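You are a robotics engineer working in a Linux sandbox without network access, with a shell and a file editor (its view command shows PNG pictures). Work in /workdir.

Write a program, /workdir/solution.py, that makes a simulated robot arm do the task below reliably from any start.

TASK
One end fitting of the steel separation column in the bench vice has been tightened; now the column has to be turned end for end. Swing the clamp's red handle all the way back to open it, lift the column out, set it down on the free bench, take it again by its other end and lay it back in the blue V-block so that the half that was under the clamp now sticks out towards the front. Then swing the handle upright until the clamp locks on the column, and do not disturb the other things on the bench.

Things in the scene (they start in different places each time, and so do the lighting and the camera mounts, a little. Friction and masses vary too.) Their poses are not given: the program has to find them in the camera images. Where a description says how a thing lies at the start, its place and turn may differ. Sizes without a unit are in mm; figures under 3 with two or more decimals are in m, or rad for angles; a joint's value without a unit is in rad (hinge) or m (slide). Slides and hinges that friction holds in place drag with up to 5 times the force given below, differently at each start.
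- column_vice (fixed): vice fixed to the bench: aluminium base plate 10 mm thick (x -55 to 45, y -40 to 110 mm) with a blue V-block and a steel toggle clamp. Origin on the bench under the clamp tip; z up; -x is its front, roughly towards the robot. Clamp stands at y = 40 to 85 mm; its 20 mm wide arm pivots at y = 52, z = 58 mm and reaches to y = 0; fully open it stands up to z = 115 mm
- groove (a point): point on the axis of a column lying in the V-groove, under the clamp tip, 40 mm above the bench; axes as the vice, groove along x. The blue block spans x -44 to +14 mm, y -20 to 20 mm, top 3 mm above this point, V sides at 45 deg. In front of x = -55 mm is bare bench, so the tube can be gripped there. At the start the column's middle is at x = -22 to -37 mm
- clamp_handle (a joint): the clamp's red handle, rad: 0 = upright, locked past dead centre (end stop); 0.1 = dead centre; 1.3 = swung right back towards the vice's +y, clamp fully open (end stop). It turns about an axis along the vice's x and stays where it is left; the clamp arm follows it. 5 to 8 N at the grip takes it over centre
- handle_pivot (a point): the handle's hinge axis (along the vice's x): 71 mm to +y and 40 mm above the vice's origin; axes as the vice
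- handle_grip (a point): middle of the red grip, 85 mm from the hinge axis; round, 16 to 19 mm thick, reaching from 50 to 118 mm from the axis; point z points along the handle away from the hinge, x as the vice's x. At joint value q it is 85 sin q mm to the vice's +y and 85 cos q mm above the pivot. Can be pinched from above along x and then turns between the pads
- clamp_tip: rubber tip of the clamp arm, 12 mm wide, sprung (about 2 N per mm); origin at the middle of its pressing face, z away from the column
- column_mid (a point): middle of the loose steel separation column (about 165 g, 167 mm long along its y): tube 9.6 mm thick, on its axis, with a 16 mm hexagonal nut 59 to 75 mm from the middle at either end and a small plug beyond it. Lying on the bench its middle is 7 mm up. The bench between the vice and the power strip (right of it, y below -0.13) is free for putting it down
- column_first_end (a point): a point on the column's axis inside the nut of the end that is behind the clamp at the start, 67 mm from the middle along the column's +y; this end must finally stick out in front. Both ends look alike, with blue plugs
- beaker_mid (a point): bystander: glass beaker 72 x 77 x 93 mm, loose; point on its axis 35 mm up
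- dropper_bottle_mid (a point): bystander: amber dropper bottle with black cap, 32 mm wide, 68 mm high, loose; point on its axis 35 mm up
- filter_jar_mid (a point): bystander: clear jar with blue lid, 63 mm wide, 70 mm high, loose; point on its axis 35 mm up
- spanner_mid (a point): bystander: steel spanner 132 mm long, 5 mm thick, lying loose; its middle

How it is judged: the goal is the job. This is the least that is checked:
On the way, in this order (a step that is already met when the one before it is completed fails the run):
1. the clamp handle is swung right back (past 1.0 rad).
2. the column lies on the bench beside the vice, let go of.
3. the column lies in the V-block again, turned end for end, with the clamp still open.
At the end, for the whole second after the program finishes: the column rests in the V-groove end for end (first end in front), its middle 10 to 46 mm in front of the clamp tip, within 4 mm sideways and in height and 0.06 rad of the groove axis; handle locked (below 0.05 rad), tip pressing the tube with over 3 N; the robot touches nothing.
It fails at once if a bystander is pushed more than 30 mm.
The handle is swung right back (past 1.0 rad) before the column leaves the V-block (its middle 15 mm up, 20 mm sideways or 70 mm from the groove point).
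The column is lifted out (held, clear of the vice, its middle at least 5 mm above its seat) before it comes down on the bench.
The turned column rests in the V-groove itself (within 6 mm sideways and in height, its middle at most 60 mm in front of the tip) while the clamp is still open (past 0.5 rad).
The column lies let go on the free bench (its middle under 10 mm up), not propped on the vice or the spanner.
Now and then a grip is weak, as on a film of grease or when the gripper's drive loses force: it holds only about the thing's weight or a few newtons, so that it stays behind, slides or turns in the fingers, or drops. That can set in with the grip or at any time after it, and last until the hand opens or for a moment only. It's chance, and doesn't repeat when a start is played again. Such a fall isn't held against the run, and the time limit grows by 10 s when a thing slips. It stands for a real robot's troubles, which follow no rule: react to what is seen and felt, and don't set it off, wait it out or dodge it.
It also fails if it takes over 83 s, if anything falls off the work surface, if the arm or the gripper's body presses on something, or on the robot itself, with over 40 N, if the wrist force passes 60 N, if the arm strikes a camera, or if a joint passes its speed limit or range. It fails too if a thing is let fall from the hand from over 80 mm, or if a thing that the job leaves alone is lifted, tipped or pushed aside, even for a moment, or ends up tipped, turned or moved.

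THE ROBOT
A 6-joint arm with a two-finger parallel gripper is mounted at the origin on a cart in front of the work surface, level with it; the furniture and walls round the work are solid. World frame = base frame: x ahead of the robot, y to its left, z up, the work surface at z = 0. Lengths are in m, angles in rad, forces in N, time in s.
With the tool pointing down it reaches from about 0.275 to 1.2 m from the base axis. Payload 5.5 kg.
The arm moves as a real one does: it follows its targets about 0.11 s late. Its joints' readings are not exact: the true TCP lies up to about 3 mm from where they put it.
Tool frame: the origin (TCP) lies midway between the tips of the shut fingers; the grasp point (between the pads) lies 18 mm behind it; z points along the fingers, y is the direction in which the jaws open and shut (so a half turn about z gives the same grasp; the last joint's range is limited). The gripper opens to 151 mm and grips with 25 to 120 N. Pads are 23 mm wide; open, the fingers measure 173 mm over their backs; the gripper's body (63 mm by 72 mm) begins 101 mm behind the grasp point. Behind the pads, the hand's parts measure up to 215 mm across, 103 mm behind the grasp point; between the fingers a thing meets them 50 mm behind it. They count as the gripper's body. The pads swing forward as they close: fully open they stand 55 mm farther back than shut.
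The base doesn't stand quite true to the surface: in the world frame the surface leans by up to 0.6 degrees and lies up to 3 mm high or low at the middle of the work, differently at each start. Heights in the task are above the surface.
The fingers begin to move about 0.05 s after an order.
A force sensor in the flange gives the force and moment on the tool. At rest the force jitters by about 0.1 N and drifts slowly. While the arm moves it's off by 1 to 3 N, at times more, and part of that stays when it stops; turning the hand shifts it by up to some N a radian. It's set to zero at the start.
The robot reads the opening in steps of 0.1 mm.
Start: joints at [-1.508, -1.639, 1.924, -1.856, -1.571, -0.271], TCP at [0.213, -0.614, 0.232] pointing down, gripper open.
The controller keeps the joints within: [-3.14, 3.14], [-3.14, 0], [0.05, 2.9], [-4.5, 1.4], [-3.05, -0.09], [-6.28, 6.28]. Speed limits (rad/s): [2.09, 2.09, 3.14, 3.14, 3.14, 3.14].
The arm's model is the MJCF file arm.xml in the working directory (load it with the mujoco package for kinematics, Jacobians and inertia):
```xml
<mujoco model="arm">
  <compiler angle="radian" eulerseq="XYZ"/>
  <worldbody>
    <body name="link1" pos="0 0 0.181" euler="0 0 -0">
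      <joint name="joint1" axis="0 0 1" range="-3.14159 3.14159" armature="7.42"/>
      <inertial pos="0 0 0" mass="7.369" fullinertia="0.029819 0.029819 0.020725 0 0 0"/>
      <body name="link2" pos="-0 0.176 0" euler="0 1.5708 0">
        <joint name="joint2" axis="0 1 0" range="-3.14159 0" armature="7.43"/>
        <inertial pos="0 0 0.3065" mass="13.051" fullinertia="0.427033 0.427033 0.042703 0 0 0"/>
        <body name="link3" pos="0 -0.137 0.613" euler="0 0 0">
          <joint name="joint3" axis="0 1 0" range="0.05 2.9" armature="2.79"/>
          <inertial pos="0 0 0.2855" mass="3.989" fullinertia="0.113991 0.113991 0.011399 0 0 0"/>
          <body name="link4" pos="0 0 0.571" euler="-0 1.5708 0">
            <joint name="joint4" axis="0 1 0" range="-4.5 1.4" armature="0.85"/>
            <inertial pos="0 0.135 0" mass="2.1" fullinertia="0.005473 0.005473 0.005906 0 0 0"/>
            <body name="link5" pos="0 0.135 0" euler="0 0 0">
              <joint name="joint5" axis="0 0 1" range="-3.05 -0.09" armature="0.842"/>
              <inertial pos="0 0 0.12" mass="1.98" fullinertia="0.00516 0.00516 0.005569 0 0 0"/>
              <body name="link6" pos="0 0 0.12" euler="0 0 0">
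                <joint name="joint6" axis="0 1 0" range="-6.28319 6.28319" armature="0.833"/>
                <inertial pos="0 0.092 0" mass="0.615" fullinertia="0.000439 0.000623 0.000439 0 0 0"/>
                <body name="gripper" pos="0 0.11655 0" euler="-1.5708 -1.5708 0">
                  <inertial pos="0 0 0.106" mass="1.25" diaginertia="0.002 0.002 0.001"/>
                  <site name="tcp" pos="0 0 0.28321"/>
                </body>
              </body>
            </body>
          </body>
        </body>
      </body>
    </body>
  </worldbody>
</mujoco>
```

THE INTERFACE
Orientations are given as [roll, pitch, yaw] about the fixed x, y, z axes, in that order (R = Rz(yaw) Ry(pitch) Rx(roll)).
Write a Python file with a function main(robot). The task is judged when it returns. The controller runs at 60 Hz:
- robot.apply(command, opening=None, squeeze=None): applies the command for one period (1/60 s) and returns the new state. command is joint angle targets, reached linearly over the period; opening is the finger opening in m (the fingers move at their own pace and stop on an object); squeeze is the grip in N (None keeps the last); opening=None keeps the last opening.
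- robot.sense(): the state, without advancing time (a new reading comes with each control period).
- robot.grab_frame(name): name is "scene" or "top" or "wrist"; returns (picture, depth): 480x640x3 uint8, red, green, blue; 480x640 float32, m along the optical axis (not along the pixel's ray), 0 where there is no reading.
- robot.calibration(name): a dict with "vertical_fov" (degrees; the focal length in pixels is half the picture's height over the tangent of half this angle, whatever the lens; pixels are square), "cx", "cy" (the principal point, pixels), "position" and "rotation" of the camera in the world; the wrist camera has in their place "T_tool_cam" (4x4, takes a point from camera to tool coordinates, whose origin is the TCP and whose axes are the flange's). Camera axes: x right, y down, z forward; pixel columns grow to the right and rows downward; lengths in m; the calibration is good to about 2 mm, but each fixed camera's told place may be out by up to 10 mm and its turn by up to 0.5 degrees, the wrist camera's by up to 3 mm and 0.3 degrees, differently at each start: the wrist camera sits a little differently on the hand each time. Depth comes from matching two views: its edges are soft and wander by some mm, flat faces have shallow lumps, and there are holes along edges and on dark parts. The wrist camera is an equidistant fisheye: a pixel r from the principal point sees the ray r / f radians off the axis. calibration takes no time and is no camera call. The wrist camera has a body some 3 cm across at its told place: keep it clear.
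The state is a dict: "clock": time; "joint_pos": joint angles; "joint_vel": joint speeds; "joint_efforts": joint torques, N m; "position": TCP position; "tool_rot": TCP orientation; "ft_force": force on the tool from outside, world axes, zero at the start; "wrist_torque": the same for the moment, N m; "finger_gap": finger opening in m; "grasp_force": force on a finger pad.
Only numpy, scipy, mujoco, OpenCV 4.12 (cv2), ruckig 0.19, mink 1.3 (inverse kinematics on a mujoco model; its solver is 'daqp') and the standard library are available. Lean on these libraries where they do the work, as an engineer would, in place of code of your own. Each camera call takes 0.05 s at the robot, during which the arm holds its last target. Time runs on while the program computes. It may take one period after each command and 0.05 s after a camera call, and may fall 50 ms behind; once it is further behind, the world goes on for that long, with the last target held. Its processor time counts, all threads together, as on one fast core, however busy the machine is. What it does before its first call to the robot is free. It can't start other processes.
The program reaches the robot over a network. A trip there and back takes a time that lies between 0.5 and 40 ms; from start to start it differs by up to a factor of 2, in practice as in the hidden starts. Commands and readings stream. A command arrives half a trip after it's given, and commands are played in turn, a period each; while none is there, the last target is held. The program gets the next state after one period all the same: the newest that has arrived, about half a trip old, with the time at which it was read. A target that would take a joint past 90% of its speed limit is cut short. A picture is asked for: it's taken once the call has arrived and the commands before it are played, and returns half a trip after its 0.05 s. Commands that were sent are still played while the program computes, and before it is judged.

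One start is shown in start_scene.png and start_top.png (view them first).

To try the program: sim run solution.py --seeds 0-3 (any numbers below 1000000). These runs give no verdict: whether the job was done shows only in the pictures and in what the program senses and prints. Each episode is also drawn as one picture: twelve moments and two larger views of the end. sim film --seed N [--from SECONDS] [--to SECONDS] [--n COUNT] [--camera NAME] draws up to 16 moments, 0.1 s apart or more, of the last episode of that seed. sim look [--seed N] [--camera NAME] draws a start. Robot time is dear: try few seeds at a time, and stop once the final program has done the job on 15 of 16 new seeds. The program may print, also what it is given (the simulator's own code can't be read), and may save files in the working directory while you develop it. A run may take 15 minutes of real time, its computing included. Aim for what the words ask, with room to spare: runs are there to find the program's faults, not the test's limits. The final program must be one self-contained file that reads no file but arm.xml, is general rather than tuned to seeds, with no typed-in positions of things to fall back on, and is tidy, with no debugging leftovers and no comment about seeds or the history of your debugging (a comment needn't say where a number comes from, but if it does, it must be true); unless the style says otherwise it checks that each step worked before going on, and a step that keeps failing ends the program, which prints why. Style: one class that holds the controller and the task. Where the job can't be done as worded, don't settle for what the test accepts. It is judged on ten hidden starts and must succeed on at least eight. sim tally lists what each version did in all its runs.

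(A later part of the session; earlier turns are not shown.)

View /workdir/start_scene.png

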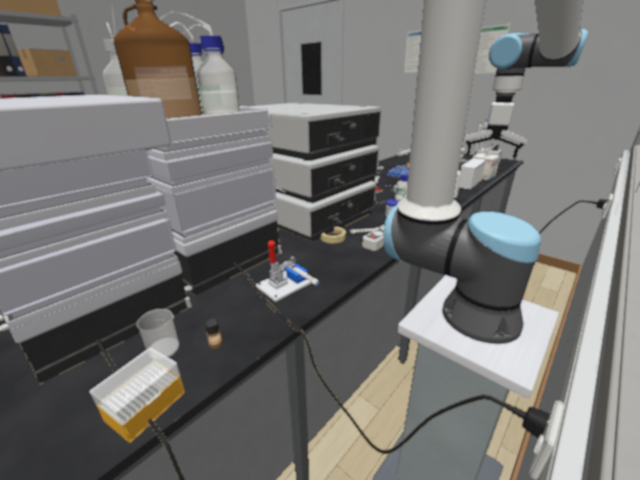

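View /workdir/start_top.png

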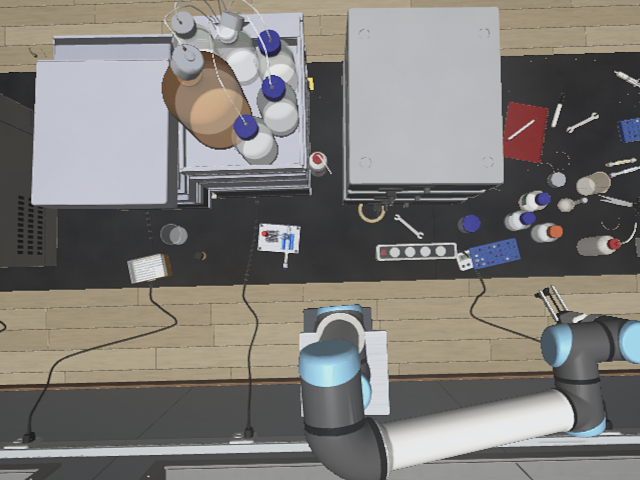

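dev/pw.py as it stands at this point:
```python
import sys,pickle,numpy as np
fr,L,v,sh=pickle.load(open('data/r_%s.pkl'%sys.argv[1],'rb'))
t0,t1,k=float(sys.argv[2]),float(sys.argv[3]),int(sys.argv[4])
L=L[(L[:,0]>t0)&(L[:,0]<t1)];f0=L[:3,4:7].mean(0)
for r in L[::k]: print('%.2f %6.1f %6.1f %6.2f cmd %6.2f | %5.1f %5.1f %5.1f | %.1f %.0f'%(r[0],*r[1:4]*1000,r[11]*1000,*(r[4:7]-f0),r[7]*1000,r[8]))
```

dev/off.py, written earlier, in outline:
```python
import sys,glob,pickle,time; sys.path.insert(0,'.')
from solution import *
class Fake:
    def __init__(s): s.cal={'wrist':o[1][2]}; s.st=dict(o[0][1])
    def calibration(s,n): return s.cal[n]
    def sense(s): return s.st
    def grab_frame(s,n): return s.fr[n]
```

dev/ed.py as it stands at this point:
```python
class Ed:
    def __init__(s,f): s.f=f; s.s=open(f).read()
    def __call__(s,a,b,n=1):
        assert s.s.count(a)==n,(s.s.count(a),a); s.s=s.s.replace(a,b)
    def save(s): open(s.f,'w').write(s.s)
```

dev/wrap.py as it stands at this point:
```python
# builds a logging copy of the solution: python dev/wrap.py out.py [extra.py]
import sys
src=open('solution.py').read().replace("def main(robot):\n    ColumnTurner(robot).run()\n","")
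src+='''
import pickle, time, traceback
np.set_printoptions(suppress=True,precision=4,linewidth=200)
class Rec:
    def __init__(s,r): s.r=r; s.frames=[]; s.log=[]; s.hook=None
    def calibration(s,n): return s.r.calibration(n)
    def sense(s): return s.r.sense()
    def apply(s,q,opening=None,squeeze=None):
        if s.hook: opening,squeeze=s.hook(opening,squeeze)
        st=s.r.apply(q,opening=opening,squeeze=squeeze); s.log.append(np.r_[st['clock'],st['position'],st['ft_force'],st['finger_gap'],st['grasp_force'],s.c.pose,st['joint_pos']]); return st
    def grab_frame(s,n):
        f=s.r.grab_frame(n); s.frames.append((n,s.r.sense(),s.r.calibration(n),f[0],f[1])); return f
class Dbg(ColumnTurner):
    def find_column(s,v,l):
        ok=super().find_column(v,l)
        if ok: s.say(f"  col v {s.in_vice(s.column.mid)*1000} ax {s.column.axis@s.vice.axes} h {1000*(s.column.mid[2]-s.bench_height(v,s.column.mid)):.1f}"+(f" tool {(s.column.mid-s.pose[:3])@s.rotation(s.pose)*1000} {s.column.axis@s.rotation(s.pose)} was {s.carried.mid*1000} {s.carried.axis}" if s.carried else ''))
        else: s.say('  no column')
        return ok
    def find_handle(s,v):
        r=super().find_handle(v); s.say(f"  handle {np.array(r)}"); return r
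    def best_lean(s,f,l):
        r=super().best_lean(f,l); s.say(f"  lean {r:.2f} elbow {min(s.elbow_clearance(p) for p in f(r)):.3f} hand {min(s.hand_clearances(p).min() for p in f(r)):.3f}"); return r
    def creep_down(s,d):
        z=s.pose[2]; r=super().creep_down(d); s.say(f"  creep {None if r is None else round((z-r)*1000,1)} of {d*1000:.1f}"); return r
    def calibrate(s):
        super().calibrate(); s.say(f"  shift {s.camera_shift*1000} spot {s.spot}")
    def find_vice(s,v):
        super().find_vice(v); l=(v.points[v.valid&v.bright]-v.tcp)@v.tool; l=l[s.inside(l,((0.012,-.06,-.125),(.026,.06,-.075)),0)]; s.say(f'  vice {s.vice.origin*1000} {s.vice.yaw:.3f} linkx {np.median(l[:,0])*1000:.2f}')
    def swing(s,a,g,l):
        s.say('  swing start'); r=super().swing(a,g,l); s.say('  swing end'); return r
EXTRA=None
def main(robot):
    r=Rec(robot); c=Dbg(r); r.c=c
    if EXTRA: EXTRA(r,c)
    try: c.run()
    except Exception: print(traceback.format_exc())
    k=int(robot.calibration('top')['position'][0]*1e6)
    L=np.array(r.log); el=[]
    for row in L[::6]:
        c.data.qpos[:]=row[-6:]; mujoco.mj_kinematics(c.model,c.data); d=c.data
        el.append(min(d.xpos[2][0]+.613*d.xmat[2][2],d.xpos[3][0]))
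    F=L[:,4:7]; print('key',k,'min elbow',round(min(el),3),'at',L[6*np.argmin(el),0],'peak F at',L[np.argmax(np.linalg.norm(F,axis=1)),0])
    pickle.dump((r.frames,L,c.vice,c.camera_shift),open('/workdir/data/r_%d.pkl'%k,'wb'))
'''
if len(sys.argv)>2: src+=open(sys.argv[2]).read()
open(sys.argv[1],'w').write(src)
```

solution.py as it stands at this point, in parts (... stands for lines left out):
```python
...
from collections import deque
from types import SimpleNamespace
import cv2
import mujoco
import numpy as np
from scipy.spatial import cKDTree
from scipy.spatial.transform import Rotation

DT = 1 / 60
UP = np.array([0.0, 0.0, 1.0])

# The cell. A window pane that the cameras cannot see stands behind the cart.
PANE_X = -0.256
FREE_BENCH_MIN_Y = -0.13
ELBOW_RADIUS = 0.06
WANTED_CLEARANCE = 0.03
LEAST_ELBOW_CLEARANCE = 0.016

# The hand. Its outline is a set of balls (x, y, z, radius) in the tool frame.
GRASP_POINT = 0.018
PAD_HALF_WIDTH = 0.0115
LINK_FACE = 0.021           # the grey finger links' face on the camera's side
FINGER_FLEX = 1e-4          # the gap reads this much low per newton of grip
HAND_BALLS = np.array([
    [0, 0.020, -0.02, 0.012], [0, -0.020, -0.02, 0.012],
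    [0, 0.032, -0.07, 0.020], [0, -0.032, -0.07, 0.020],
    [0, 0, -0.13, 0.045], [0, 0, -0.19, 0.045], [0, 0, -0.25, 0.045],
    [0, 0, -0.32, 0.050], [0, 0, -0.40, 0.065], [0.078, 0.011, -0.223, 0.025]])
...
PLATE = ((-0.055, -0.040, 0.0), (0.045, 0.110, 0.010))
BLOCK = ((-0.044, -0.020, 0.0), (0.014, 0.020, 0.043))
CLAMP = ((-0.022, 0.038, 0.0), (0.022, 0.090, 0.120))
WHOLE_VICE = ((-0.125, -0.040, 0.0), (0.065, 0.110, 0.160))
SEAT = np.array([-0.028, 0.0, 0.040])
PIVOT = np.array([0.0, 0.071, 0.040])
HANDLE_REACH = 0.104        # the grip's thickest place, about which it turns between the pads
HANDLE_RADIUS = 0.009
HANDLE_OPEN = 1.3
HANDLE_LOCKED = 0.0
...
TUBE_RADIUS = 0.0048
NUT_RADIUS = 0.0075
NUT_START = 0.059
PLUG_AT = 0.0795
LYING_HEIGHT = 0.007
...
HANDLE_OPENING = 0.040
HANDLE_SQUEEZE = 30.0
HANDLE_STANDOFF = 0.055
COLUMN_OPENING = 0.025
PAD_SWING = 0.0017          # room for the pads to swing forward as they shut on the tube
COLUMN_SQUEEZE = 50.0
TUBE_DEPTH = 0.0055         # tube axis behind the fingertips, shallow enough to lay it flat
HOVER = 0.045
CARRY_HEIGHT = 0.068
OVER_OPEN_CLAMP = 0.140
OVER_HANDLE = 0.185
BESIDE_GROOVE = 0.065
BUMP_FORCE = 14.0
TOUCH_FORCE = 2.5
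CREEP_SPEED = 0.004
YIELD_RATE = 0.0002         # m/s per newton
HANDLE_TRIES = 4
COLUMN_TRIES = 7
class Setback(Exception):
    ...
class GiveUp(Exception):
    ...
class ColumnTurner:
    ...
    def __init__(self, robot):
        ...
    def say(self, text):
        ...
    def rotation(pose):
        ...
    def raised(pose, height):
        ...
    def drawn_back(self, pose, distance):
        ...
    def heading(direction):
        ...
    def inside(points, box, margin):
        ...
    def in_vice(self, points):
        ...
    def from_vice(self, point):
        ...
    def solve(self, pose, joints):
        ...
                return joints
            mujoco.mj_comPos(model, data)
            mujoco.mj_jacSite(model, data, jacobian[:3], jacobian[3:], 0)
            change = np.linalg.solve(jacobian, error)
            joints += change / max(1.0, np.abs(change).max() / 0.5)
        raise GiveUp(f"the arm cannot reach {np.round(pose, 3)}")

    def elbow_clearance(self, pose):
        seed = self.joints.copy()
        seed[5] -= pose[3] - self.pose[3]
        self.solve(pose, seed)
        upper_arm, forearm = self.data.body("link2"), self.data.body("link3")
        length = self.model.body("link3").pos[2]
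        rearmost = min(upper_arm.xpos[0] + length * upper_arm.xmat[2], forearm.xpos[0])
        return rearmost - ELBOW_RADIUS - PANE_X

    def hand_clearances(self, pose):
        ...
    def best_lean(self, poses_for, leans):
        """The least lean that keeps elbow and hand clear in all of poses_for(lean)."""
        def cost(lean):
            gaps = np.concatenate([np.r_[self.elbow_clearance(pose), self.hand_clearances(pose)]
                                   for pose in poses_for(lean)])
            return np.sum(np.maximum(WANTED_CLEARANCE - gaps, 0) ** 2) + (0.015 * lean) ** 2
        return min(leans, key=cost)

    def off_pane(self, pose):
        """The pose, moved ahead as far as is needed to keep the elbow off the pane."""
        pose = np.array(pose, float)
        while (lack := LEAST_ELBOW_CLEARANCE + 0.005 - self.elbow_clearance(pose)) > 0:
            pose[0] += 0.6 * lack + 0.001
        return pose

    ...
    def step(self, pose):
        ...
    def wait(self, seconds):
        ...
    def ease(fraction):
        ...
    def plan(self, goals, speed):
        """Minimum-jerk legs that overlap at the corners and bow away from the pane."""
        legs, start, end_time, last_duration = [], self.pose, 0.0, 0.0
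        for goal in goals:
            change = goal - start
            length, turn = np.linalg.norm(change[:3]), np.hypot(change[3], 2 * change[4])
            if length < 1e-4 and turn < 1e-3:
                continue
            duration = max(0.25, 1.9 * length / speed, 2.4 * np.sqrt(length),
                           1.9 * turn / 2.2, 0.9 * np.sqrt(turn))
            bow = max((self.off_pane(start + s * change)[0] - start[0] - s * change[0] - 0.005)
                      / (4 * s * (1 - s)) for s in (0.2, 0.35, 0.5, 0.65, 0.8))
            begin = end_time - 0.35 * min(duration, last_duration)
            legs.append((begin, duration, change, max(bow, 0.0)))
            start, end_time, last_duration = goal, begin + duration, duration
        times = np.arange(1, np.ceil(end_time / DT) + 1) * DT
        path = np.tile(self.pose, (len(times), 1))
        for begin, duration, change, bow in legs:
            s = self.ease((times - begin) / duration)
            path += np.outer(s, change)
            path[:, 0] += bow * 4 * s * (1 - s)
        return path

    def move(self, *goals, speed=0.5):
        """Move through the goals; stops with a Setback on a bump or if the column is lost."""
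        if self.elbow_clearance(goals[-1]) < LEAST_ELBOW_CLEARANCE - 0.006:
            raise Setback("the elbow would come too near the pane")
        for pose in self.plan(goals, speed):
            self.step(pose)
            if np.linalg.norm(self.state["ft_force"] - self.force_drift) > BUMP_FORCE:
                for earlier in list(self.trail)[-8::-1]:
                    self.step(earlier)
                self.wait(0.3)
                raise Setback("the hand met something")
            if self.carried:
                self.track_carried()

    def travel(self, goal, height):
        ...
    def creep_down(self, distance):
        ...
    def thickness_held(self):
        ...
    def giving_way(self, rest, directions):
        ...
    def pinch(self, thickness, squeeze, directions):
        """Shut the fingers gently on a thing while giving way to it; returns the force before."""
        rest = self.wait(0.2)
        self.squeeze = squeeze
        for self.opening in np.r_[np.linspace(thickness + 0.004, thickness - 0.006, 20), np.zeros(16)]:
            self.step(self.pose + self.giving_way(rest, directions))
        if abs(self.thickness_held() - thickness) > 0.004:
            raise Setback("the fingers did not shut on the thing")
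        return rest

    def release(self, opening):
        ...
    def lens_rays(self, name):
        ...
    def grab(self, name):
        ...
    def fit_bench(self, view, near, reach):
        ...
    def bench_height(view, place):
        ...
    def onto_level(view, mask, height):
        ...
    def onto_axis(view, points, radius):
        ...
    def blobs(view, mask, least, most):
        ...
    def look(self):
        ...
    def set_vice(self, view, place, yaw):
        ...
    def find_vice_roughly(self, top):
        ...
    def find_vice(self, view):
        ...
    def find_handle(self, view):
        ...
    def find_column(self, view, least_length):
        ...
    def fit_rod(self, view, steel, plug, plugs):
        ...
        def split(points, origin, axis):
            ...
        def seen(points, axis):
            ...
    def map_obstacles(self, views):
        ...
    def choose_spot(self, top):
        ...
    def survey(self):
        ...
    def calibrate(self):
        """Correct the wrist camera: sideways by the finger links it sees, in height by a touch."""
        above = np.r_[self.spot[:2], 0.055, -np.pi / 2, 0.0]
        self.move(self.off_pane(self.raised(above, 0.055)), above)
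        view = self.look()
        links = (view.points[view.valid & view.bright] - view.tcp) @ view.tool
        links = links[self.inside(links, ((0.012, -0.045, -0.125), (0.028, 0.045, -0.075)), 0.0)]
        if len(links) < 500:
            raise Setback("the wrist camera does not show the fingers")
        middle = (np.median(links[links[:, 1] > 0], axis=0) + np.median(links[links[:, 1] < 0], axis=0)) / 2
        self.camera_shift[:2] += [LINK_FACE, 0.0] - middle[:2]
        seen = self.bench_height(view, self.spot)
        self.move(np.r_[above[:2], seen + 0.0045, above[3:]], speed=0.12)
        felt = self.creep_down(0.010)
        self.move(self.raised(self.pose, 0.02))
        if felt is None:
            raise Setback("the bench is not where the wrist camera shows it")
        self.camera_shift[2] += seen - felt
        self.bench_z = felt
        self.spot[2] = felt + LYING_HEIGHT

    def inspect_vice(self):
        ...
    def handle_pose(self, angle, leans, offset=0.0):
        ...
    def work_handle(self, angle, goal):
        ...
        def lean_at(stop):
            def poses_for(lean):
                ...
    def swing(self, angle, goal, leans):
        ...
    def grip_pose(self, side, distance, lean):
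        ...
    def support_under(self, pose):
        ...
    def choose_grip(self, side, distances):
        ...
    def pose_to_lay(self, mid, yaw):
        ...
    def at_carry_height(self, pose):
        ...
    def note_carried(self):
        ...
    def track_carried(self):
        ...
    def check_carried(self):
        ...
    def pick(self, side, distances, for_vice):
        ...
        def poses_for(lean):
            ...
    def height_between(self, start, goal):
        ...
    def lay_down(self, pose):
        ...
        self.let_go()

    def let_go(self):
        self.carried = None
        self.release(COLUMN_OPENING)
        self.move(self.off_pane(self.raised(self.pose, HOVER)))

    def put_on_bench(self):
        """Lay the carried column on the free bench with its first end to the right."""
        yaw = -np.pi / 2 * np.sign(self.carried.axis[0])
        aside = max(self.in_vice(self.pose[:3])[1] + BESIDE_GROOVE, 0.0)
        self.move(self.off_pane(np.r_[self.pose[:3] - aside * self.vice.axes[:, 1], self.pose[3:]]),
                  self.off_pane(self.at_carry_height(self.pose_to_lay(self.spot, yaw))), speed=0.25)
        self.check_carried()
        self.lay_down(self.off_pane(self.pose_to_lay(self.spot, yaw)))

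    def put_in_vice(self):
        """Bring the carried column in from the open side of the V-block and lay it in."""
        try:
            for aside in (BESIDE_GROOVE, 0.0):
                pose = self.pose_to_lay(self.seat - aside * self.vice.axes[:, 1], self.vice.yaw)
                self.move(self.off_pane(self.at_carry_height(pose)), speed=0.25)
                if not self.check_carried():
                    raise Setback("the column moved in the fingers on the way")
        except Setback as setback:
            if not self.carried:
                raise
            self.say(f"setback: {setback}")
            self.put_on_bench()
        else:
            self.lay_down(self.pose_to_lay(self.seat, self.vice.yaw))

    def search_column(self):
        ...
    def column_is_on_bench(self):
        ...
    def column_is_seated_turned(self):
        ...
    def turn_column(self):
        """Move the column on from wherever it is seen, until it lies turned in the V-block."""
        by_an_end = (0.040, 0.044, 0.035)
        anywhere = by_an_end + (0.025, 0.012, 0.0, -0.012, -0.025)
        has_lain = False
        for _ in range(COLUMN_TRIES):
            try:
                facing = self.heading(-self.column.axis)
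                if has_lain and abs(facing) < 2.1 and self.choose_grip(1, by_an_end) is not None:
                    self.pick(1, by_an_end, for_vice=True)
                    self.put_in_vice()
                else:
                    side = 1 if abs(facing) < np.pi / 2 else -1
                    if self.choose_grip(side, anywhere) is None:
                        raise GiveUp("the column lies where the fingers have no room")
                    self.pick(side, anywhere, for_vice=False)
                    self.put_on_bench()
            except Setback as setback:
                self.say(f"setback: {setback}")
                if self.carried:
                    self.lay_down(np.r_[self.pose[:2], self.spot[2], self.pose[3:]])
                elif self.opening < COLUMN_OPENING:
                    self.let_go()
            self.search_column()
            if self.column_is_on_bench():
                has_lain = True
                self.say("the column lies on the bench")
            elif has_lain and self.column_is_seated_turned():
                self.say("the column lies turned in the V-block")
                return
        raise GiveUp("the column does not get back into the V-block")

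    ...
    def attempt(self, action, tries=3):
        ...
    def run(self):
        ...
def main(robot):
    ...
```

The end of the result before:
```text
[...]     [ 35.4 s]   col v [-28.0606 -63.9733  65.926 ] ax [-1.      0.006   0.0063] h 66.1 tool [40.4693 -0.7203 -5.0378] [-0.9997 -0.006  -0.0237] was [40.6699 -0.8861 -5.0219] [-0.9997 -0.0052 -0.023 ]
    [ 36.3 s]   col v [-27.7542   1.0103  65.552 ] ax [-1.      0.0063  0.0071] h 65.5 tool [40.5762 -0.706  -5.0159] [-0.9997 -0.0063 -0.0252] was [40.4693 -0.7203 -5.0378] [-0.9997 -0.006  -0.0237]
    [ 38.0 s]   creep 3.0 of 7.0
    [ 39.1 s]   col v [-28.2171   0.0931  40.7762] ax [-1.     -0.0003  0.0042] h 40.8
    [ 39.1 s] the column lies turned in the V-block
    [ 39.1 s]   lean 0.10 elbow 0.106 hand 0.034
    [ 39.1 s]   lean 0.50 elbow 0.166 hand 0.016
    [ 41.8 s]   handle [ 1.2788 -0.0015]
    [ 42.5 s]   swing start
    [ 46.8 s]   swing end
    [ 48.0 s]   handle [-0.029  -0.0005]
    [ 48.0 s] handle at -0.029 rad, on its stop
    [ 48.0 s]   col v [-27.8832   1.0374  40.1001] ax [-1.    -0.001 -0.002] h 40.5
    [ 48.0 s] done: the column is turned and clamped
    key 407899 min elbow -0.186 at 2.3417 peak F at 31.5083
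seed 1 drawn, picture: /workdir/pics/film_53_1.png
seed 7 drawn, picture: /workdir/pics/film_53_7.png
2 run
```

```bash
cd /workdir; python dev/pw.py 407899 30.3 32.2 4; sim film --seed 7 --from 8 --to 19 --n 12
```

View /workdir/pics/film_53_7.png

```text
30.31  457.9  -22.5   3.72 cmd   3.31 |  -0.1  -0.0   0.1 | 25.0 0
30.38  457.9  -22.5   3.46 cmd   3.04 |   0.1  -0.2  -0.2 | 25.0 0
30.44  457.9  -22.5   3.20 cmd   2.78 |   0.3   0.4   0.1 | 25.0 0
30.51  457.9  -22.5   2.93 cmd   2.51 |   0.2   0.2   0.4 | 25.0 0
30.57  457.9  -22.5   2.66 cmd   2.24 |   0.4   0.2  -0.1 | 25.0 0
30.64  457.9  -22.5   2.40 cmd   1.98 |  -0.1   0.3  -0.1 | 25.0 0
30.71  457.9  -22.5   2.13 cmd   2.01 |   0.0   0.5  -0.0 | 25.0 0
30.77  457.9  -22.5   2.02 cmd   2.65 |  -0.3   0.5  -0.4 | 25.0 0
30.84  457.8  -22.4   2.33 cmd   3.40 |   0.1  -0.1  -0.4 | 25.0 0
30.91  457.9  -22.5   2.98 cmd   3.61 |   0.5   0.0  -0.5 | 25.0 0
30.98  458.0  -22.5   3.44 cmd   3.61 |   0.2   0.2  -0.7 | 25.0 0
31.04  458.0  -22.5   3.59 cmd   3.61 |   0.4   0.2  -0.8 | 25.0 0
31.11  457.9  -22.5   3.61 cmd   3.61 |   0.4   0.1  -0.6 | 25.0 0
31.18  457.9  -22.5   3.61 cmd   3.61 |   0.4  -0.1  -0.6 | 23.5 0
31.24  457.9  -22.5   3.61 cmd   3.61 |   0.5  -0.2  -0.9 | 13.4 0
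31.31  458.0  -22.5   3.62 cmd   3.61 |   0.7   0.2  -0.1 | 9.6 0
31.38  458.1  -22.5   3.72 cmd   3.62 |  -1.5   1.5   5.6 | 7.9 15
31.44  458.2  -22.5   3.86 cmd   3.71 |  -4.3   2.7  12.3 | 6.2 31
31.51  458.2  -22.6   4.07 cmd   3.88 |  -8.6   4.4  18.4 | 4.0 52
31.57  458.3  -22.6   4.22 cmd   4.06 |  -2.5   2.1   9.2 | 3.9 50
31.64  458.2  -22.5   4.29 cmd   4.13 |   0.8   1.2   3.4 | 3.9 50
31.71  458.2  -22.5   4.33 cmd   4.14 |   2.0   0.3   0.8 | 3.9 50
31.77  458.1  -22.5   4.33 cmd   4.49 |   2.1   0.1   0.3 | 3.9 50
31.84  457.9  -22.5   4.43 cmd   6.57 |   0.4   0.2  -2.3 | 3.9 50
31.91  457.6  -22.4   5.52 cmd  11.16 |   0.3  -0.0  -3.2 | 3.9 50
31.98  457.4  -22.3   8.70 cmd  18.25 |   0.0  -0.1  -3.4 | 3.9 50
32.04  457.4  -22.3  14.33 cmd  27.19 |   0.1   0.3  -2.6 | 3.9 50
32.11  457.5  -22.3  22.13 cmd  36.98 |  -0.1  -0.2  -2.1 | 3.9 50
32.17  457.6  -22.4  31.32 cmd  46.44 |  -0.4   0.4  -2.8 | 3.9 50
picture: /workdir/pics/part_1_7.png
```

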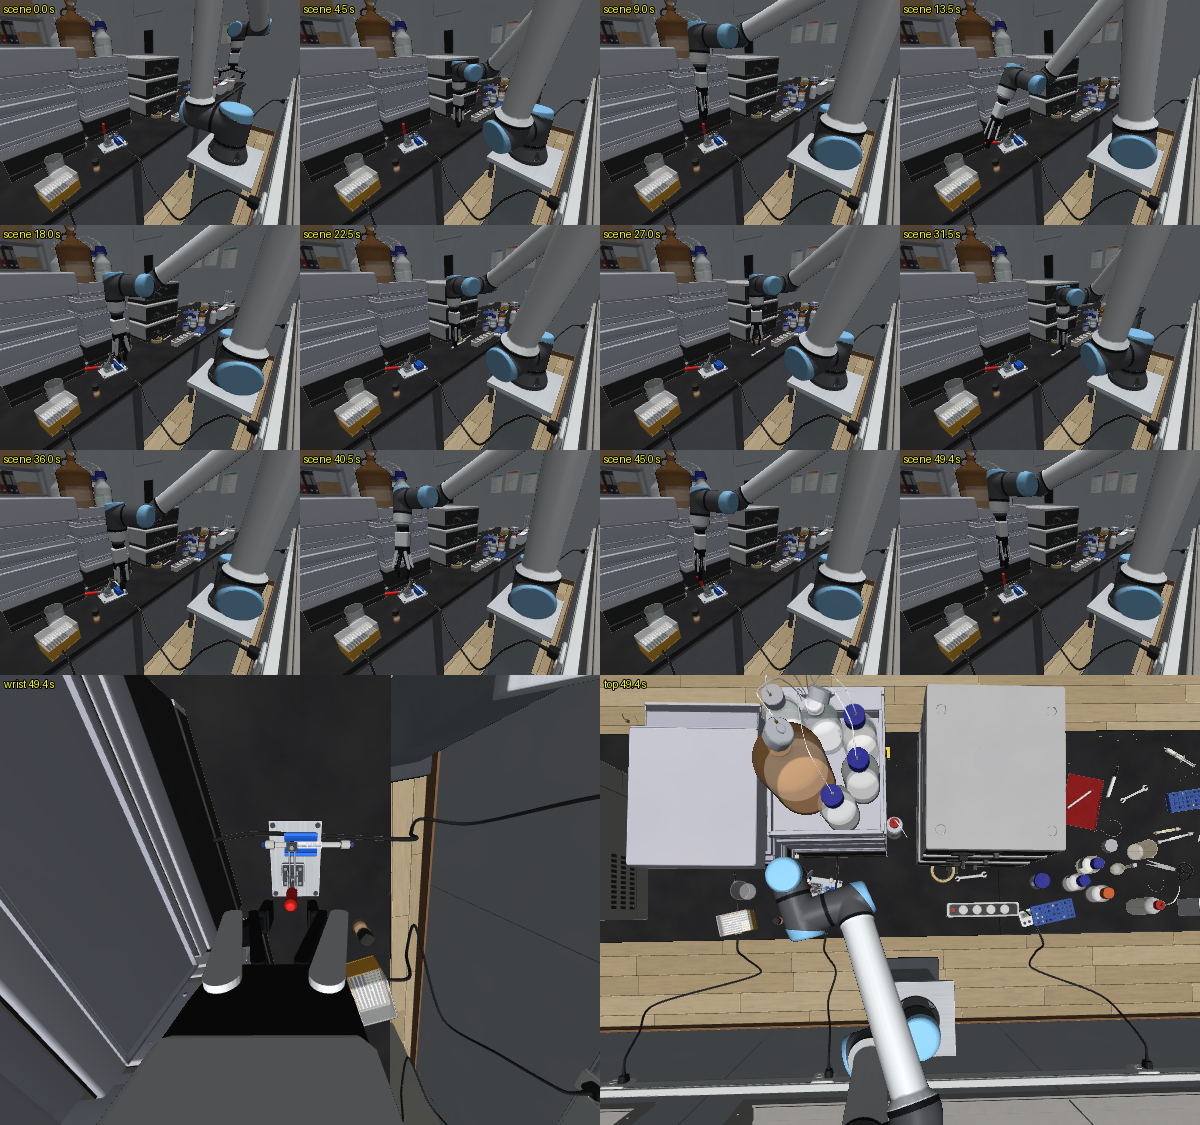

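```bash
cd /workdir; cat > dev/v8.py <<'E'
import sys; sys.path.insert(0,'dev')
from off import *
I=np.zeros((500,1500),'f4');xs=[]
for f in sorted(glob.glob('data/q0_*.pkl')):
    d=pickle.load(open(f,'rb')); r=Fake(); r.cal.update({n:d[n][0] for n in d}); r.fr={n:d[n][1:] for n in d}
    c=ColumnTurner(r); c.survey()
    v=c.grab('scene');P=v.points[v.valid&(v.roughness<.04)]
    m=(P[:,0]<-.12)&(P[:,0]>-.3)&(P[:,1]>0)&(P[:,1]<.27)&(P[:,2]>0.02)&(P[:,2]<.45)
    np.add.at(I,((480-P[m,2]*1000).astype(int),(400+P[m,0]*1000).astype(int)),1)
    k=m&(P[:,2]>.1)&(P[:,2]<.26)
    if k.any(): xs.append(np.percentile(P[k,0],95))
    m=(P[:,0]<.33)&(P[:,0]>-.1)&(abs(P[:,1])<.15)&(P[:,2]>0.09)&(P[:,2]<.45)
    if '407899' in f: np.add.at(I,((480-P[m,2]*1000).astype(int),(600+P[m,0]*1000).astype(int)),9)
    if '407899' in f:
        m&=P[:,2]<.22; np.add.at(I,((250-P[m,1]*1000).astype(int),(1100+P[m,0]*1000).astype(int)),9)
    out=[]
    for stop in (0,1.3):
        def pf(l):
            g=c.handle_pose(stop,(l,l)); return g,c.drawn_back(g,.055)
        l=c.best_lean(pf,np.arange(-.5,.51,.05)); e=min(c.elbow_clearance(p) for p in pf(l)); out+=[l,e,c.data.qpos[0],min(c.hand_clearances(p).min() for p in pf(l))]
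    print(f[8:14],c.vice.origin[:2].round(2),round(c.vice.yaw,2),np.round(out,3))
print(np.round(xs,3),np.mean(xs))
J=np.clip(I*30,0,255).astype('u1');J[:,::50]|=60;J[30::50]|=60;cv2.imwrite('data/a.png',J)
E
python dev/v8.py
```

View /workdir/data/a.png

```text
376297 [0.49 0.26] -0.2 [-0.     0.075  0.28   0.099  0.15   0.14   0.333  0.035]
386126 [0.44 0.25] 0.21 [-0.3    0.036  0.555    inf -0.     0.056  0.505  0.092]
386582 [0.46 0.25] -0.18 [-0.     0.04   0.294    inf  0.05   0.122  0.411  0.031]
386911 [0.49 0.17] -0.28 [-0.     0.059  0.119  0.086 -0.     0.148  0.275  0.041]
390440 [0.5 0.2] -0.06 [-0.     0.055  0.192  0.097 -0.     0.128  0.355  0.03 ]
392089 [0.5  0.29] -0.26 [-0.     0.097  0.328  0.051  0.25   0.148  0.318  0.046]
393566 [0.45 0.32] -0.32 [-0.     0.074  0.398  0.046  0.2    0.133  0.415  0.034]
396160 [0.5  0.26] -0.25 [-0.     0.091  0.275  0.073  0.15   0.155  0.324  0.033]
397587 [0.46 0.3 ] -0.29 [-0.     0.062  0.359  0.054  0.2    0.12   0.379  0.033]
399233 [0.48 0.27] 0.16 [-0.     0.048  0.32     inf -0.     0.11   0.487  0.039]
403902 [0.56 0.14] 0.18 [-0.     0.09   0.058  0.053 -0.     0.126  0.233  0.068]
407899 [0.52 0.32] -0.21 [0.1   0.1   0.311 0.042 0.5   0.162 0.21  0.023]
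409305 [0.44 0.2 ] -0.09 [-0.15   0.03   0.323    inf -0.     0.084  0.381    inf]
411346 [0.47 0.2 ] -0.11 [-0.     0.029  0.186    inf -0.     0.11   0.354  0.054]
414742 [0.51 0.15] 0.02 [-0.     0.051  0.087  0.091 -0.     0.111  0.265  0.091]
418946 [0.47 0.22] -0.21 [-0.     0.045  0.219    inf  0.05   0.124  0.342  0.048]
424925 [0.51 0.17] 0.09 [-0.     0.045  0.133  0.095 -0.     0.101  0.314  0.105]
428281 [0.46 0.28] -0.2 [-0.     0.054  0.335    inf  0.1    0.127  0.417  0.031]
428913 [0.51 0.28] -0.18 [-0.     0.095  0.312  0.051  0.2    0.149  0.332  0.03 ]
433118 [0.49 0.2 ] -0.27 [-0.     0.063  0.178  0.091 -0.     0.151  0.325  0.031]
[-0.188 -0.185 -0.189 -0.191 -0.186 -0.188 -0.18  -0.193 -0.194 -0.182 -0.19  -0.193 -0.178 -0.176 -0.192 -0.187 -0.196 -0.187 -0.19  -0.187] -0.18759692
```

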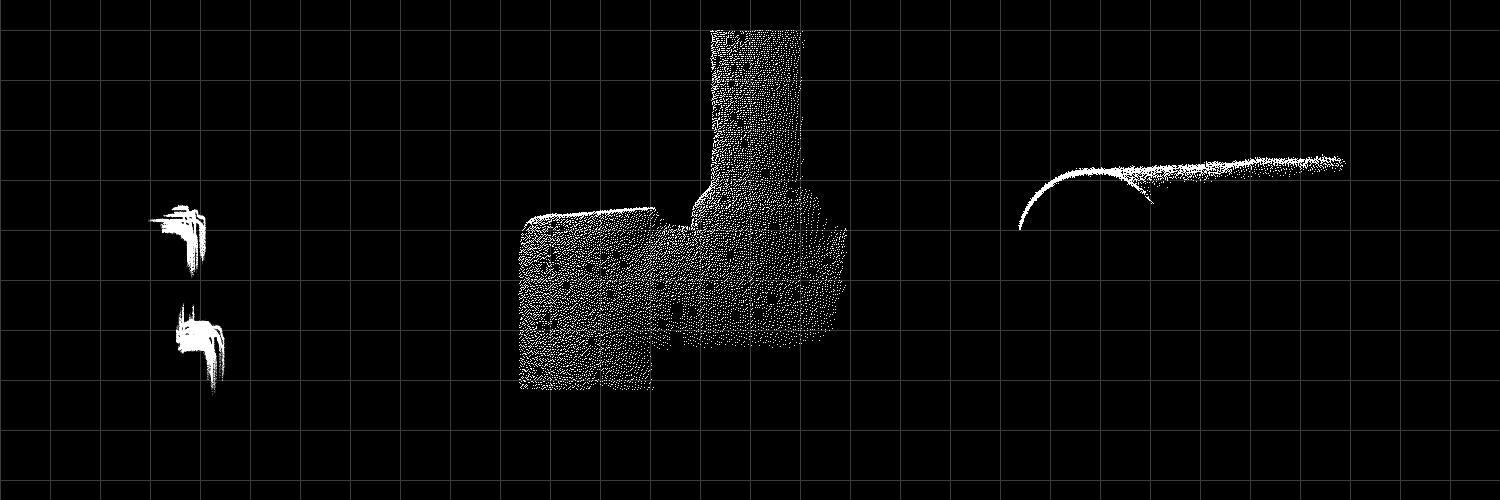

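```bash
cd /workdir; python - <<'E'
import sys; sys.path.insert(0,'dev')
from ed import Ed
rep=Ed('solution.py')
rep('''# The cell. A window pane that the cameras cannot see stands behind the cart.
PANE_X = -0.256
''','''# The cell. Behind the cart is a wall with a cable duct and a pane that the cameras cannot see.
PANE_X = -0.256
DUCT_X = -0.188
''')
rep("ELBOW_RADIUS = 0.06\n","ELBOW_RADIUS = 0.06\nSHOULDER_OFFSET = 0.206\nSHOULDER_RADIUS = 0.078\n")
rep('''    def elbow_clearance(self, pose):
        seed = self.joints.copy()
        seed[5] -= pose[3] - self.pose[3]
        self.solve(pose, seed)
''','''    def wall_clearances(self, pose):
        """The gaps between elbow and pane, and between shoulder and duct."""
        guess = self.joints.copy()
        guess[5] -= pose[3] - self.pose[3]
        pan = self.solve(pose, guess)[0]
''')
rep("        return rearmost - ELBOW_RADIUS - PANE_X\n","        return rearmost - ELBOW_RADIUS - PANE_X, -SHOULDER_OFFSET * np.sin(pan) - SHOULDER_RADIUS - DUCT_X\n")
rep("np.r_[self.elbow_clearance(pose), ","np.r_[self.wall_clearances(pose), ")
rep("keeps elbow and hand clear","keeps arm and hand clear")
rep("self.elbow_clearance(pose))","self.wall_clearances(pose)[0])")
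rep("self.elbow_clearance(goals[-1])","self.wall_clearances(goals[-1])[0]")
rep("for s in (0.2, 0.35, 0.5, 0.65, 0.8))","for s in (0.15, 0.3, 0.5, 0.7, 0.85))")
rep("self.raised(above, 0.055)","self.raised(above, 0.035)")
rep("thickness - 0.006, 20), np.zeros(16)","thickness - 0.006, 27), np.zeros(12)")
rep.save()
rep=Ed('dev/wrap.py')
rep("elbow {min(s.elbow_clearance(p) for p in f(r)):.3f}","wall {np.min([s.wall_clearances(p) for p in f(r)],0)}")
rep.save()
E
cat > dev/inj.py <<'E'
# test-only fault injection: per start, a list of (phase, occurrence, delay, duration, opening)
PLANS=__PLANS__
def EXTRA(r,c):
    k=int(r.calibration('top')['position'][0]*1e6); plan=PLANS[k]; marks={}; count={}
    def wrap(name):
        f=getattr(c,name)
        def g(*a,**kw):
            count[name]=count.get(name,0)+1; marks[name,count[name]]=c.state['clock']; return f(*a,**kw)
        setattr(c,name,g)
    for n in ('pinch','put_on_bench','put_in_vice','lay_down'): wrap(n)
    done=set(); said=set()
    def hook(op,sq):
        t=c.state['clock']
        for i,(n,o,dl,du,val) in enumerate(plan):
            if (n,o) in marks and i not in done and t>marks[n,o]+dl:
                if op>0.023 and t>marks[n,o]+0.3 or t>marks[n,o]+dl+du: done.add(i); continue
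                if i not in said: said.add(i); c.say(f'  INJECT {plan[i]}')
                return max(op,val),sq
        return op,sq
    r.hook=hook
E
cat > dev/inj.sh <<'E'
sed "s/__PLANS__/$1/" dev/inj.py > dev/x.py; python dev/wrap.py dev/ti.py dev/x.py; sim run dev/ti.py --seeds $2 | grep -v -e '  lean' -e swing -e shift -e ' vice \[' -e '  handle \[' | cut -c1-${W:-150}
E
# 4:428281 5:393566 6:411346 8:399233
bash dev/inj.sh "{428281:[('pinch',2,0.3,99,0.0094)],393566:[('put_on_bench',1,0.35,0.4,0.014)],411346:[('put_in_vice',1,0.8,99,0.00935),('pinch',1,1.6,0.8,0.0187)],399233:[('put_in_vice',1,2.35,0.4,0.014)]}" 4,5,6,8
```

```text
seed 4: ran (53.88 s, 0.62 s of it while the program computed)
  peaks (forces smoothed over 0.04 s; joint_speed as a share of its limit): {'wrist_N': 17.39, 'joint_speed': 0.73}
  printed:
    [  4.9 s]   creep 1.4 of 10.0
    [  7.7 s]   col v [-28.9164   0.568   40.2699] ax [ 1.     -0.0044 -0.0047] h 40.3
    [  7.7 s] vice at [0.468 0.277 0.004], turned -0.17 rad
    [ 14.4 s] handle at 1.290 rad, on its stop
    [ 16.7 s]   col v [-30.479    0.1642  40.7529] ax [ 1.      0.0012 -0.0055] h 40.8
    [ 17.7 s]   INJECT ('pinch', 2, 0.3, 99, 0.0094)
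    [ 18.9 s]   col v [-29.9471   1.0274  53.8561] ax [ 0.9541 -0.0113 -0.2992] h 53.9 tool [41.5183 -0.9259  5.7739] [0.9734 0.0138 0.2287] was [39.9
    [ 21.5 s]   creep None of 7.0
    [ 22.2 s] setback: the column moved in the fingers as it was lifted
    [ 22.5 s]   col v [-30.1931   0.0131  40.7685] ax [ 1.     -0.0005 -0.0077] h 40.8
    [ 23.2 s]   col v [-31.1986  -0.0622  40.6975] ax [ 1.      0.0024 -0.008 ] h 40.8
    [ 25.4 s]   col v [-29.7566   0.5131  67.1785] ax [ 0.9996 -0.0029 -0.0277] h 67.2 tool [41.3865 -0.7242 -8.6307] [ 0.9975  0.0053 -0.0703] was [3
    [ 27.4 s]   col v [  35.4732 -243.8306   67.3821] ax [ 0.1699 -0.9855 -0.003 ] h 68.1 tool [40.5017 -0.5584 -8.5851] [ 0.9974  0.0042 -0.0718] was
    [ 29.6 s]   creep 1.7 of 7.0
    [ 30.7 s]   col v [  35.6669 -245.2966    6.4764] ax [ 0.1761 -0.9844 -0.006 ] h 7.3
    [ 30.7 s] the column lies on the bench
    [ 34.2 s]   col v [  35.8248 -247.2139    6.3726] ax [ 0.1752 -0.9845  0.0109] h 7.3
    [ 35.9 s]   creep None of 3.3
    [ 38.1 s]   col v [  34.83   -249.0314   65.9979] ax [ 0.1684 -0.9852  0.0317] h 66.9 tool [38.5623 -1.0414 -8.2492] [-0.9979 -0.0067  0.0638] was
    [ 40.2 s]   col v [-14.5189 -62.1621  68.2792] ax [-1.      0.007  -0.0012] h 68.5 tool [40.3241 -0.727  -8.4193] [-0.998  -0.007   0.0631] was [3
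    [ 41.1 s]   col v [-27.9763   0.8134  68.5388] ax [-1.      0.0059 -0.002 ] h 68.6 tool [40.4038 -0.7836 -8.3768] [-0.998  -0.0059  0.0632] was [4
    [ 42.7 s]   creep 2.8 of 7.0
    [ 43.8 s]   col v [-27.9523  -0.2082  40.6476] ax [-1.      0.0005  0.0044] h 40.7
    [ 43.8 s] the column lies turned in the V-block
    [ 52.5 s] handle at -0.030 rad, on its stop
    [ 52.5 s]   col v [-26.2855   0.4061  40.5389] ax [-1.      0.0008  0.0008] h 40.4
    [ 52.5 s] done: the column is turned and clamped
    key 428281 min elbow -0.182 at 2.275 peak F at 13.2083
seed 5: ran (24.23 s, 0.67 s of it while the program computed)
  peaks (forces smoothed over 0.04 s; joint_speed as a share of its limit): {'wrist_N': 17.16, 'joint_speed': 0.66}
  printed:
    [  5.0 s]   creep 1.4 of 10.0
    [  7.7 s]   col v [-26.4548  -0.3819  40.5452] ax [ 1.     0.    -0.005] h 40.5
    [  7.7 s] vice at [0.456 0.326 0.002], turned -0.30 rad
    [ 14.4 s] handle at 1.281 rad, on its stop
    [ 16.8 s]   col v [-26.6568   0.1837  40.7993] ax [ 1.      0.0002 -0.0053] h 40.8
    [ 19.0 s]   col v [-26.8292   0.5873  64.7855] ax [ 0.9998 -0.0074 -0.0185] h 64.8 tool [39.7438 -0.2771 -6.097 ] [ 0.9999  0.0075 -0.0098] was [3
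    [ 19.3 s]   INJECT ('put_on_bench', 1, 0.35, 0.4, 0.014)
    [ 19.9 s] setback: the column slid out of the fingers
    [ 21.1 s]   col v [ -8.9701 -51.1788   6.2072] ax [ 1.     -0.004  -0.0058] h 6.8
    [ 21.1 s] the column lies on the bench
    [ 22.3 s]   col v [ -9.0309 -51.5376   6.6538] ax [ 1.     -0.0048 -0.004 ] h 6.8
    [ 22.3 s] setback: there is no room for the fingers
    [ 22.7 s]   col v [ -9.2542 -51.562    6.6775] ax [ 1.     -0.0042 -0.0045] h 6.9
    [ 22.7 s] the column lies on the bench
    [ 22.7 s] gave up: the column lies where the fingers have no room
    key 393566 min elbow -0.182 at 2.2833 peak F at 13.2083
seed 6: ran (64.34 s, 0.72 s of it while the program computed)
  peaks (forces smoothed over 0.04 s; joint_speed as a share of its limit): {'wrist_N': 19.79, 'joint_speed': 0.9}
  printed:
    [  5.7 s]   creep 5.3 of 10.0
    [  8.4 s]   col v [-21.7096  -0.3702  40.4812] ax [ 1.     -0.0032 -0.0033] h 40.5
    [  8.4 s] vice at [0.477 0.201 0.004], turned -0.09 rad
    [ 11.5 s]   INJECT ('pinch', 1, 1.6, 0.8, 0.0187)
    [ 12.4 s] setback: the handle slid out of the fingers
    [ 13.7 s] handle at 0.358 rad, not on its stop
    [ 19.0 s] handle at 1.286 rad, on its stop
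    [ 21.4 s]   col v [-23.6373   0.1062  40.8315] ax [ 1.      0.0036 -0.0052] h 40.8
    [ 23.6 s]   col v [-23.3614   0.6046  66.8756] ax [ 0.9997 -0.0003 -0.026 ] h 66.9 tool [40.2646 -0.6339 -8.7837] [ 0.9976  0.0039 -0.0695] was [3
    [ 25.7 s]   col v [  -1.0386 -191.0325   67.8355] ax [ 0.0857 -0.9963 -0.003 ] h 68.4 tool [39.9308 -0.4939 -8.7194] [ 0.9977  0.0061 -0.0679] was
    [ 27.6 s]   creep 1.1 of 7.0
    [ 28.8 s]   col v [  -0.7699 -191.7367    6.8134] ax [ 0.0914 -0.9958 -0.0039] h 7.4
    [ 28.8 s] the column lies on the bench
    [ 32.3 s]   col v [  -0.8806 -193.7902    6.7085] ax [ 0.0912 -0.9958  0.008 ] h 7.4
    [ 34.0 s]   creep None of 3.4
    [ 36.2 s]   col v [  -2.1178 -194.3542   66.6019] ax [ 0.0859 -0.9958  0.0324] h 67.3 tool [39.5108 -0.8701 -8.6883] [-0.9978 -0.0051  0.0661] was
    [ 37.0 s]   INJECT ('put_in_vice', 1, 0.8, 99, 0.00935)
    [ 37.9 s]   col v [-17.2175 -63.4694  42.0449] ax [-0.8747  0.0166  0.4844] h 42.2 tool [38.3605 -0.1667 17.5247] [-0.9029 -0.0174 -0.4295] was [3
    [ 37.9 s] setback: the column moved in the fingers on the way
    [ 40.1 s]   col v [   0.5229 -197.1962   38.5761] ax [ 0.0295 -0.8925  0.4501] h 40.5 tool [22.6556  1.3494 36.6124] [-0.6105 -0.0504 -0.7904] was
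    [ 42.7 s]   creep None of 7.0
    [ 43.8 s]   col v [  -0.5869 -189.0227    5.225 ] ax [ 0.0448 -0.999  -0.0004] h 7.1
    [ 43.8 s] the column lies on the bench
    [ 45.4 s]   col v [   1.1268 -190.2254    6.7491] ax [ 0.0398 -0.9992  0.0067] h 7.4
    [ 47.1 s]   creep None of 3.4
    [ 49.2 s]   col v [  -0.0586 -190.8675   66.5402] ax [ 0.0342 -0.9989  0.0321] h 67.2 tool [39.3878 -0.8385 -8.5986] [-0.9978 -0.0055  0.0662] was
    [ 50.9 s]   col v [-14.0793 -63.0697  68.1288] ax [-1.      0.0052 -0.0038] h 68.3 tool [39.8941 -0.6259 -8.7061] [-0.9978 -0.0052  0.0656] was [3
    [ 51.9 s]   col v [-27.7951   0.7255  68.2471] ax [-1.      0.0053 -0.0052] h 68.2 tool [40.217  -0.6683 -8.7686] [-0.9978 -0.0053  0.0664] was [3
    [ 53.4 s]   creep 2.3 of 7.0
    [ 54.5 s]   col v [-28.5674  -0.1771  40.8217] ax [-1.     -0.0039  0.006 ] h 40.8
    [ 54.5 s] the column lies turned in the V-block
    [ 63.0 s] handle at -0.029 rad, on its stop
    [ 63.0 s]   col v [-26.992    0.1953  40.2958] ax [-1.     -0.0059 -0.0006] h 40.4
    [ 63.0 s] done: the column is turned and clamped
    key 411346 min elbow -0.181 at 2.275 peak F at 17.8833
seed 8: ran (55.82 s, 0.62 s of it while the program computed)
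  peaks (forces smoothed over 0.04 s; joint_speed as a share of its limit): {'wrist_N': 19.35, 'joint_speed': 0.72}
  printed:
    [  5.5 s]   creep 3.8 of 10.0
    [  8.2 s]   col v [-23.6674  -0.5216  40.3872] ax [ 0.9999  0.0136 -0.0024] h 40.4
    [  8.2 s] vice at [0.486 0.281 0.001], turned 0.15 rad
    [ 14.7 s] handle at 1.284 rad, on its stop
    [ 17.1 s]   col v [-24.5139   0.1552  40.7951] ax [ 1.     -0.0053 -0.0046] h 40.8
    [ 19.4 s]   col v [-25.0362   0.441   67.4387] ax [ 0.9997 -0.0124 -0.0215] h 67.5 tool [39.4959 -0.4804 -5.8169] [ 1.      0.0073 -0.003 ] was [3
    [ 21.6 s]   col v [ -69.2586 -253.6158   66.3826] ax [-0.1689 -0.9856 -0.0083] h 68.0 tool [39.9913 -0.3305 -5.7985] [ 1.      0.0067 -0.002 ] was
    [ 23.7 s]   creep 1.7 of 7.0
    [ 24.8 s]   col v [ -69.5093 -252.6601    5.6041] ax [-0.1642 -0.9864 -0.0081] h 7.3
    [ 24.8 s] the column lies on the bench
    [ 28.3 s]   col v [ -69.0748 -254.1299    5.2551] ax [-0.1643 -0.9864  0.0047] h 7.3
    [ 29.8 s]   creep None of 2.1
    [ 31.9 s]   col v [ -69.8283 -253.8179   65.3419] ax [-0.1694 -0.9853  0.023 ] h 67.4 tool [40.626  -0.729  -4.6416] [-0.9995 -0.0052 -0.0304] was
    [ 34.0 s]   col v [-25.6257 -65.1056  67.9075] ax [-1.      0.007  -0.0025] h 68.4 tool [39.7572 -0.4759 -4.5766] [-0.9996 -0.007  -0.0285] was [4
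    [ 34.3 s]   INJECT ('put_in_vice', 1, 2.35, 0.4, 0.014)
    [ 34.9 s]   col v [ -42.2452 -102.6639    7.8215] ax [-0.9643  0.265   0.002 ] h 7.9 tool [ 23.796  103.0602  54.7136] [-0.9638 -0.265  -0.0281] w
    [ 34.9 s] setback: the column moved in the fingers on the way
    [ 34.9 s] setback: the column slid out of the fingers
    [ 36.1 s]   col v [ -42.7175 -107.2937    7.1427] ax [-0.9674  0.2531  0.0062] h 7.3
    [ 36.1 s] the column lies on the bench
    [ 37.5 s]   col v [ -42.0853 -106.572     6.507 ] ax [-0.9644  0.2643  0.0083] h 7.2
    [ 39.0 s]   creep None of 2.6
    [ 41.2 s]   col v [ -42.1275 -106.5031   66.6181] ax [-0.9625  0.2699  0.0273] h 67.4 tool [39.864  -0.4945 -5.808 ] [-1.     -0.0061 -0.0009] was
    [ 42.0 s]   col v [-28.2574 -64.5169  68.0114] ax [-1.      0.0051 -0.0004] h 68.5 tool [39.624  -0.5294 -5.8459] [-1.     -0.0051 -0.0012] was [3
    [ 42.9 s]   col v [-28.7507   0.5329  68.515 ] ax [-1.      0.0063  0.0016] h 68.5 tool [38.8909 -0.5829 -5.8597] [-1.     -0.0064 -0.0033] was [3
    [ 44.6 s]   creep 3.1 of 7.0
    [ 45.7 s]   col v [-27.2442   0.1036  40.7294] ax [-1.      0.0077  0.0048] h 40.7
    [ 45.7 s] the column lies turned in the V-block
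    [ 54.5 s] handle at -0.025 rad, on its stop
    [ 54.5 s]   col v [-27.3144   1.1008  40.4526] ax [-1.     -0.0023  0.0024] h 40.3
    [ 54.5 s] done: the column is turned and clamped
    key 399233 min elbow -0.181 at 2.275 peak F at 13.575
seed 4 drawn, picture: /workdir/pics/film_57_4.png
seed 5 drawn, picture: /workdir/pics/film_57_5.png
seed 6 drawn, picture: /workdir/pics/film_57_6.png
seed 8 drawn, picture: /workdir/pics/film_57_8.png
4 run
```

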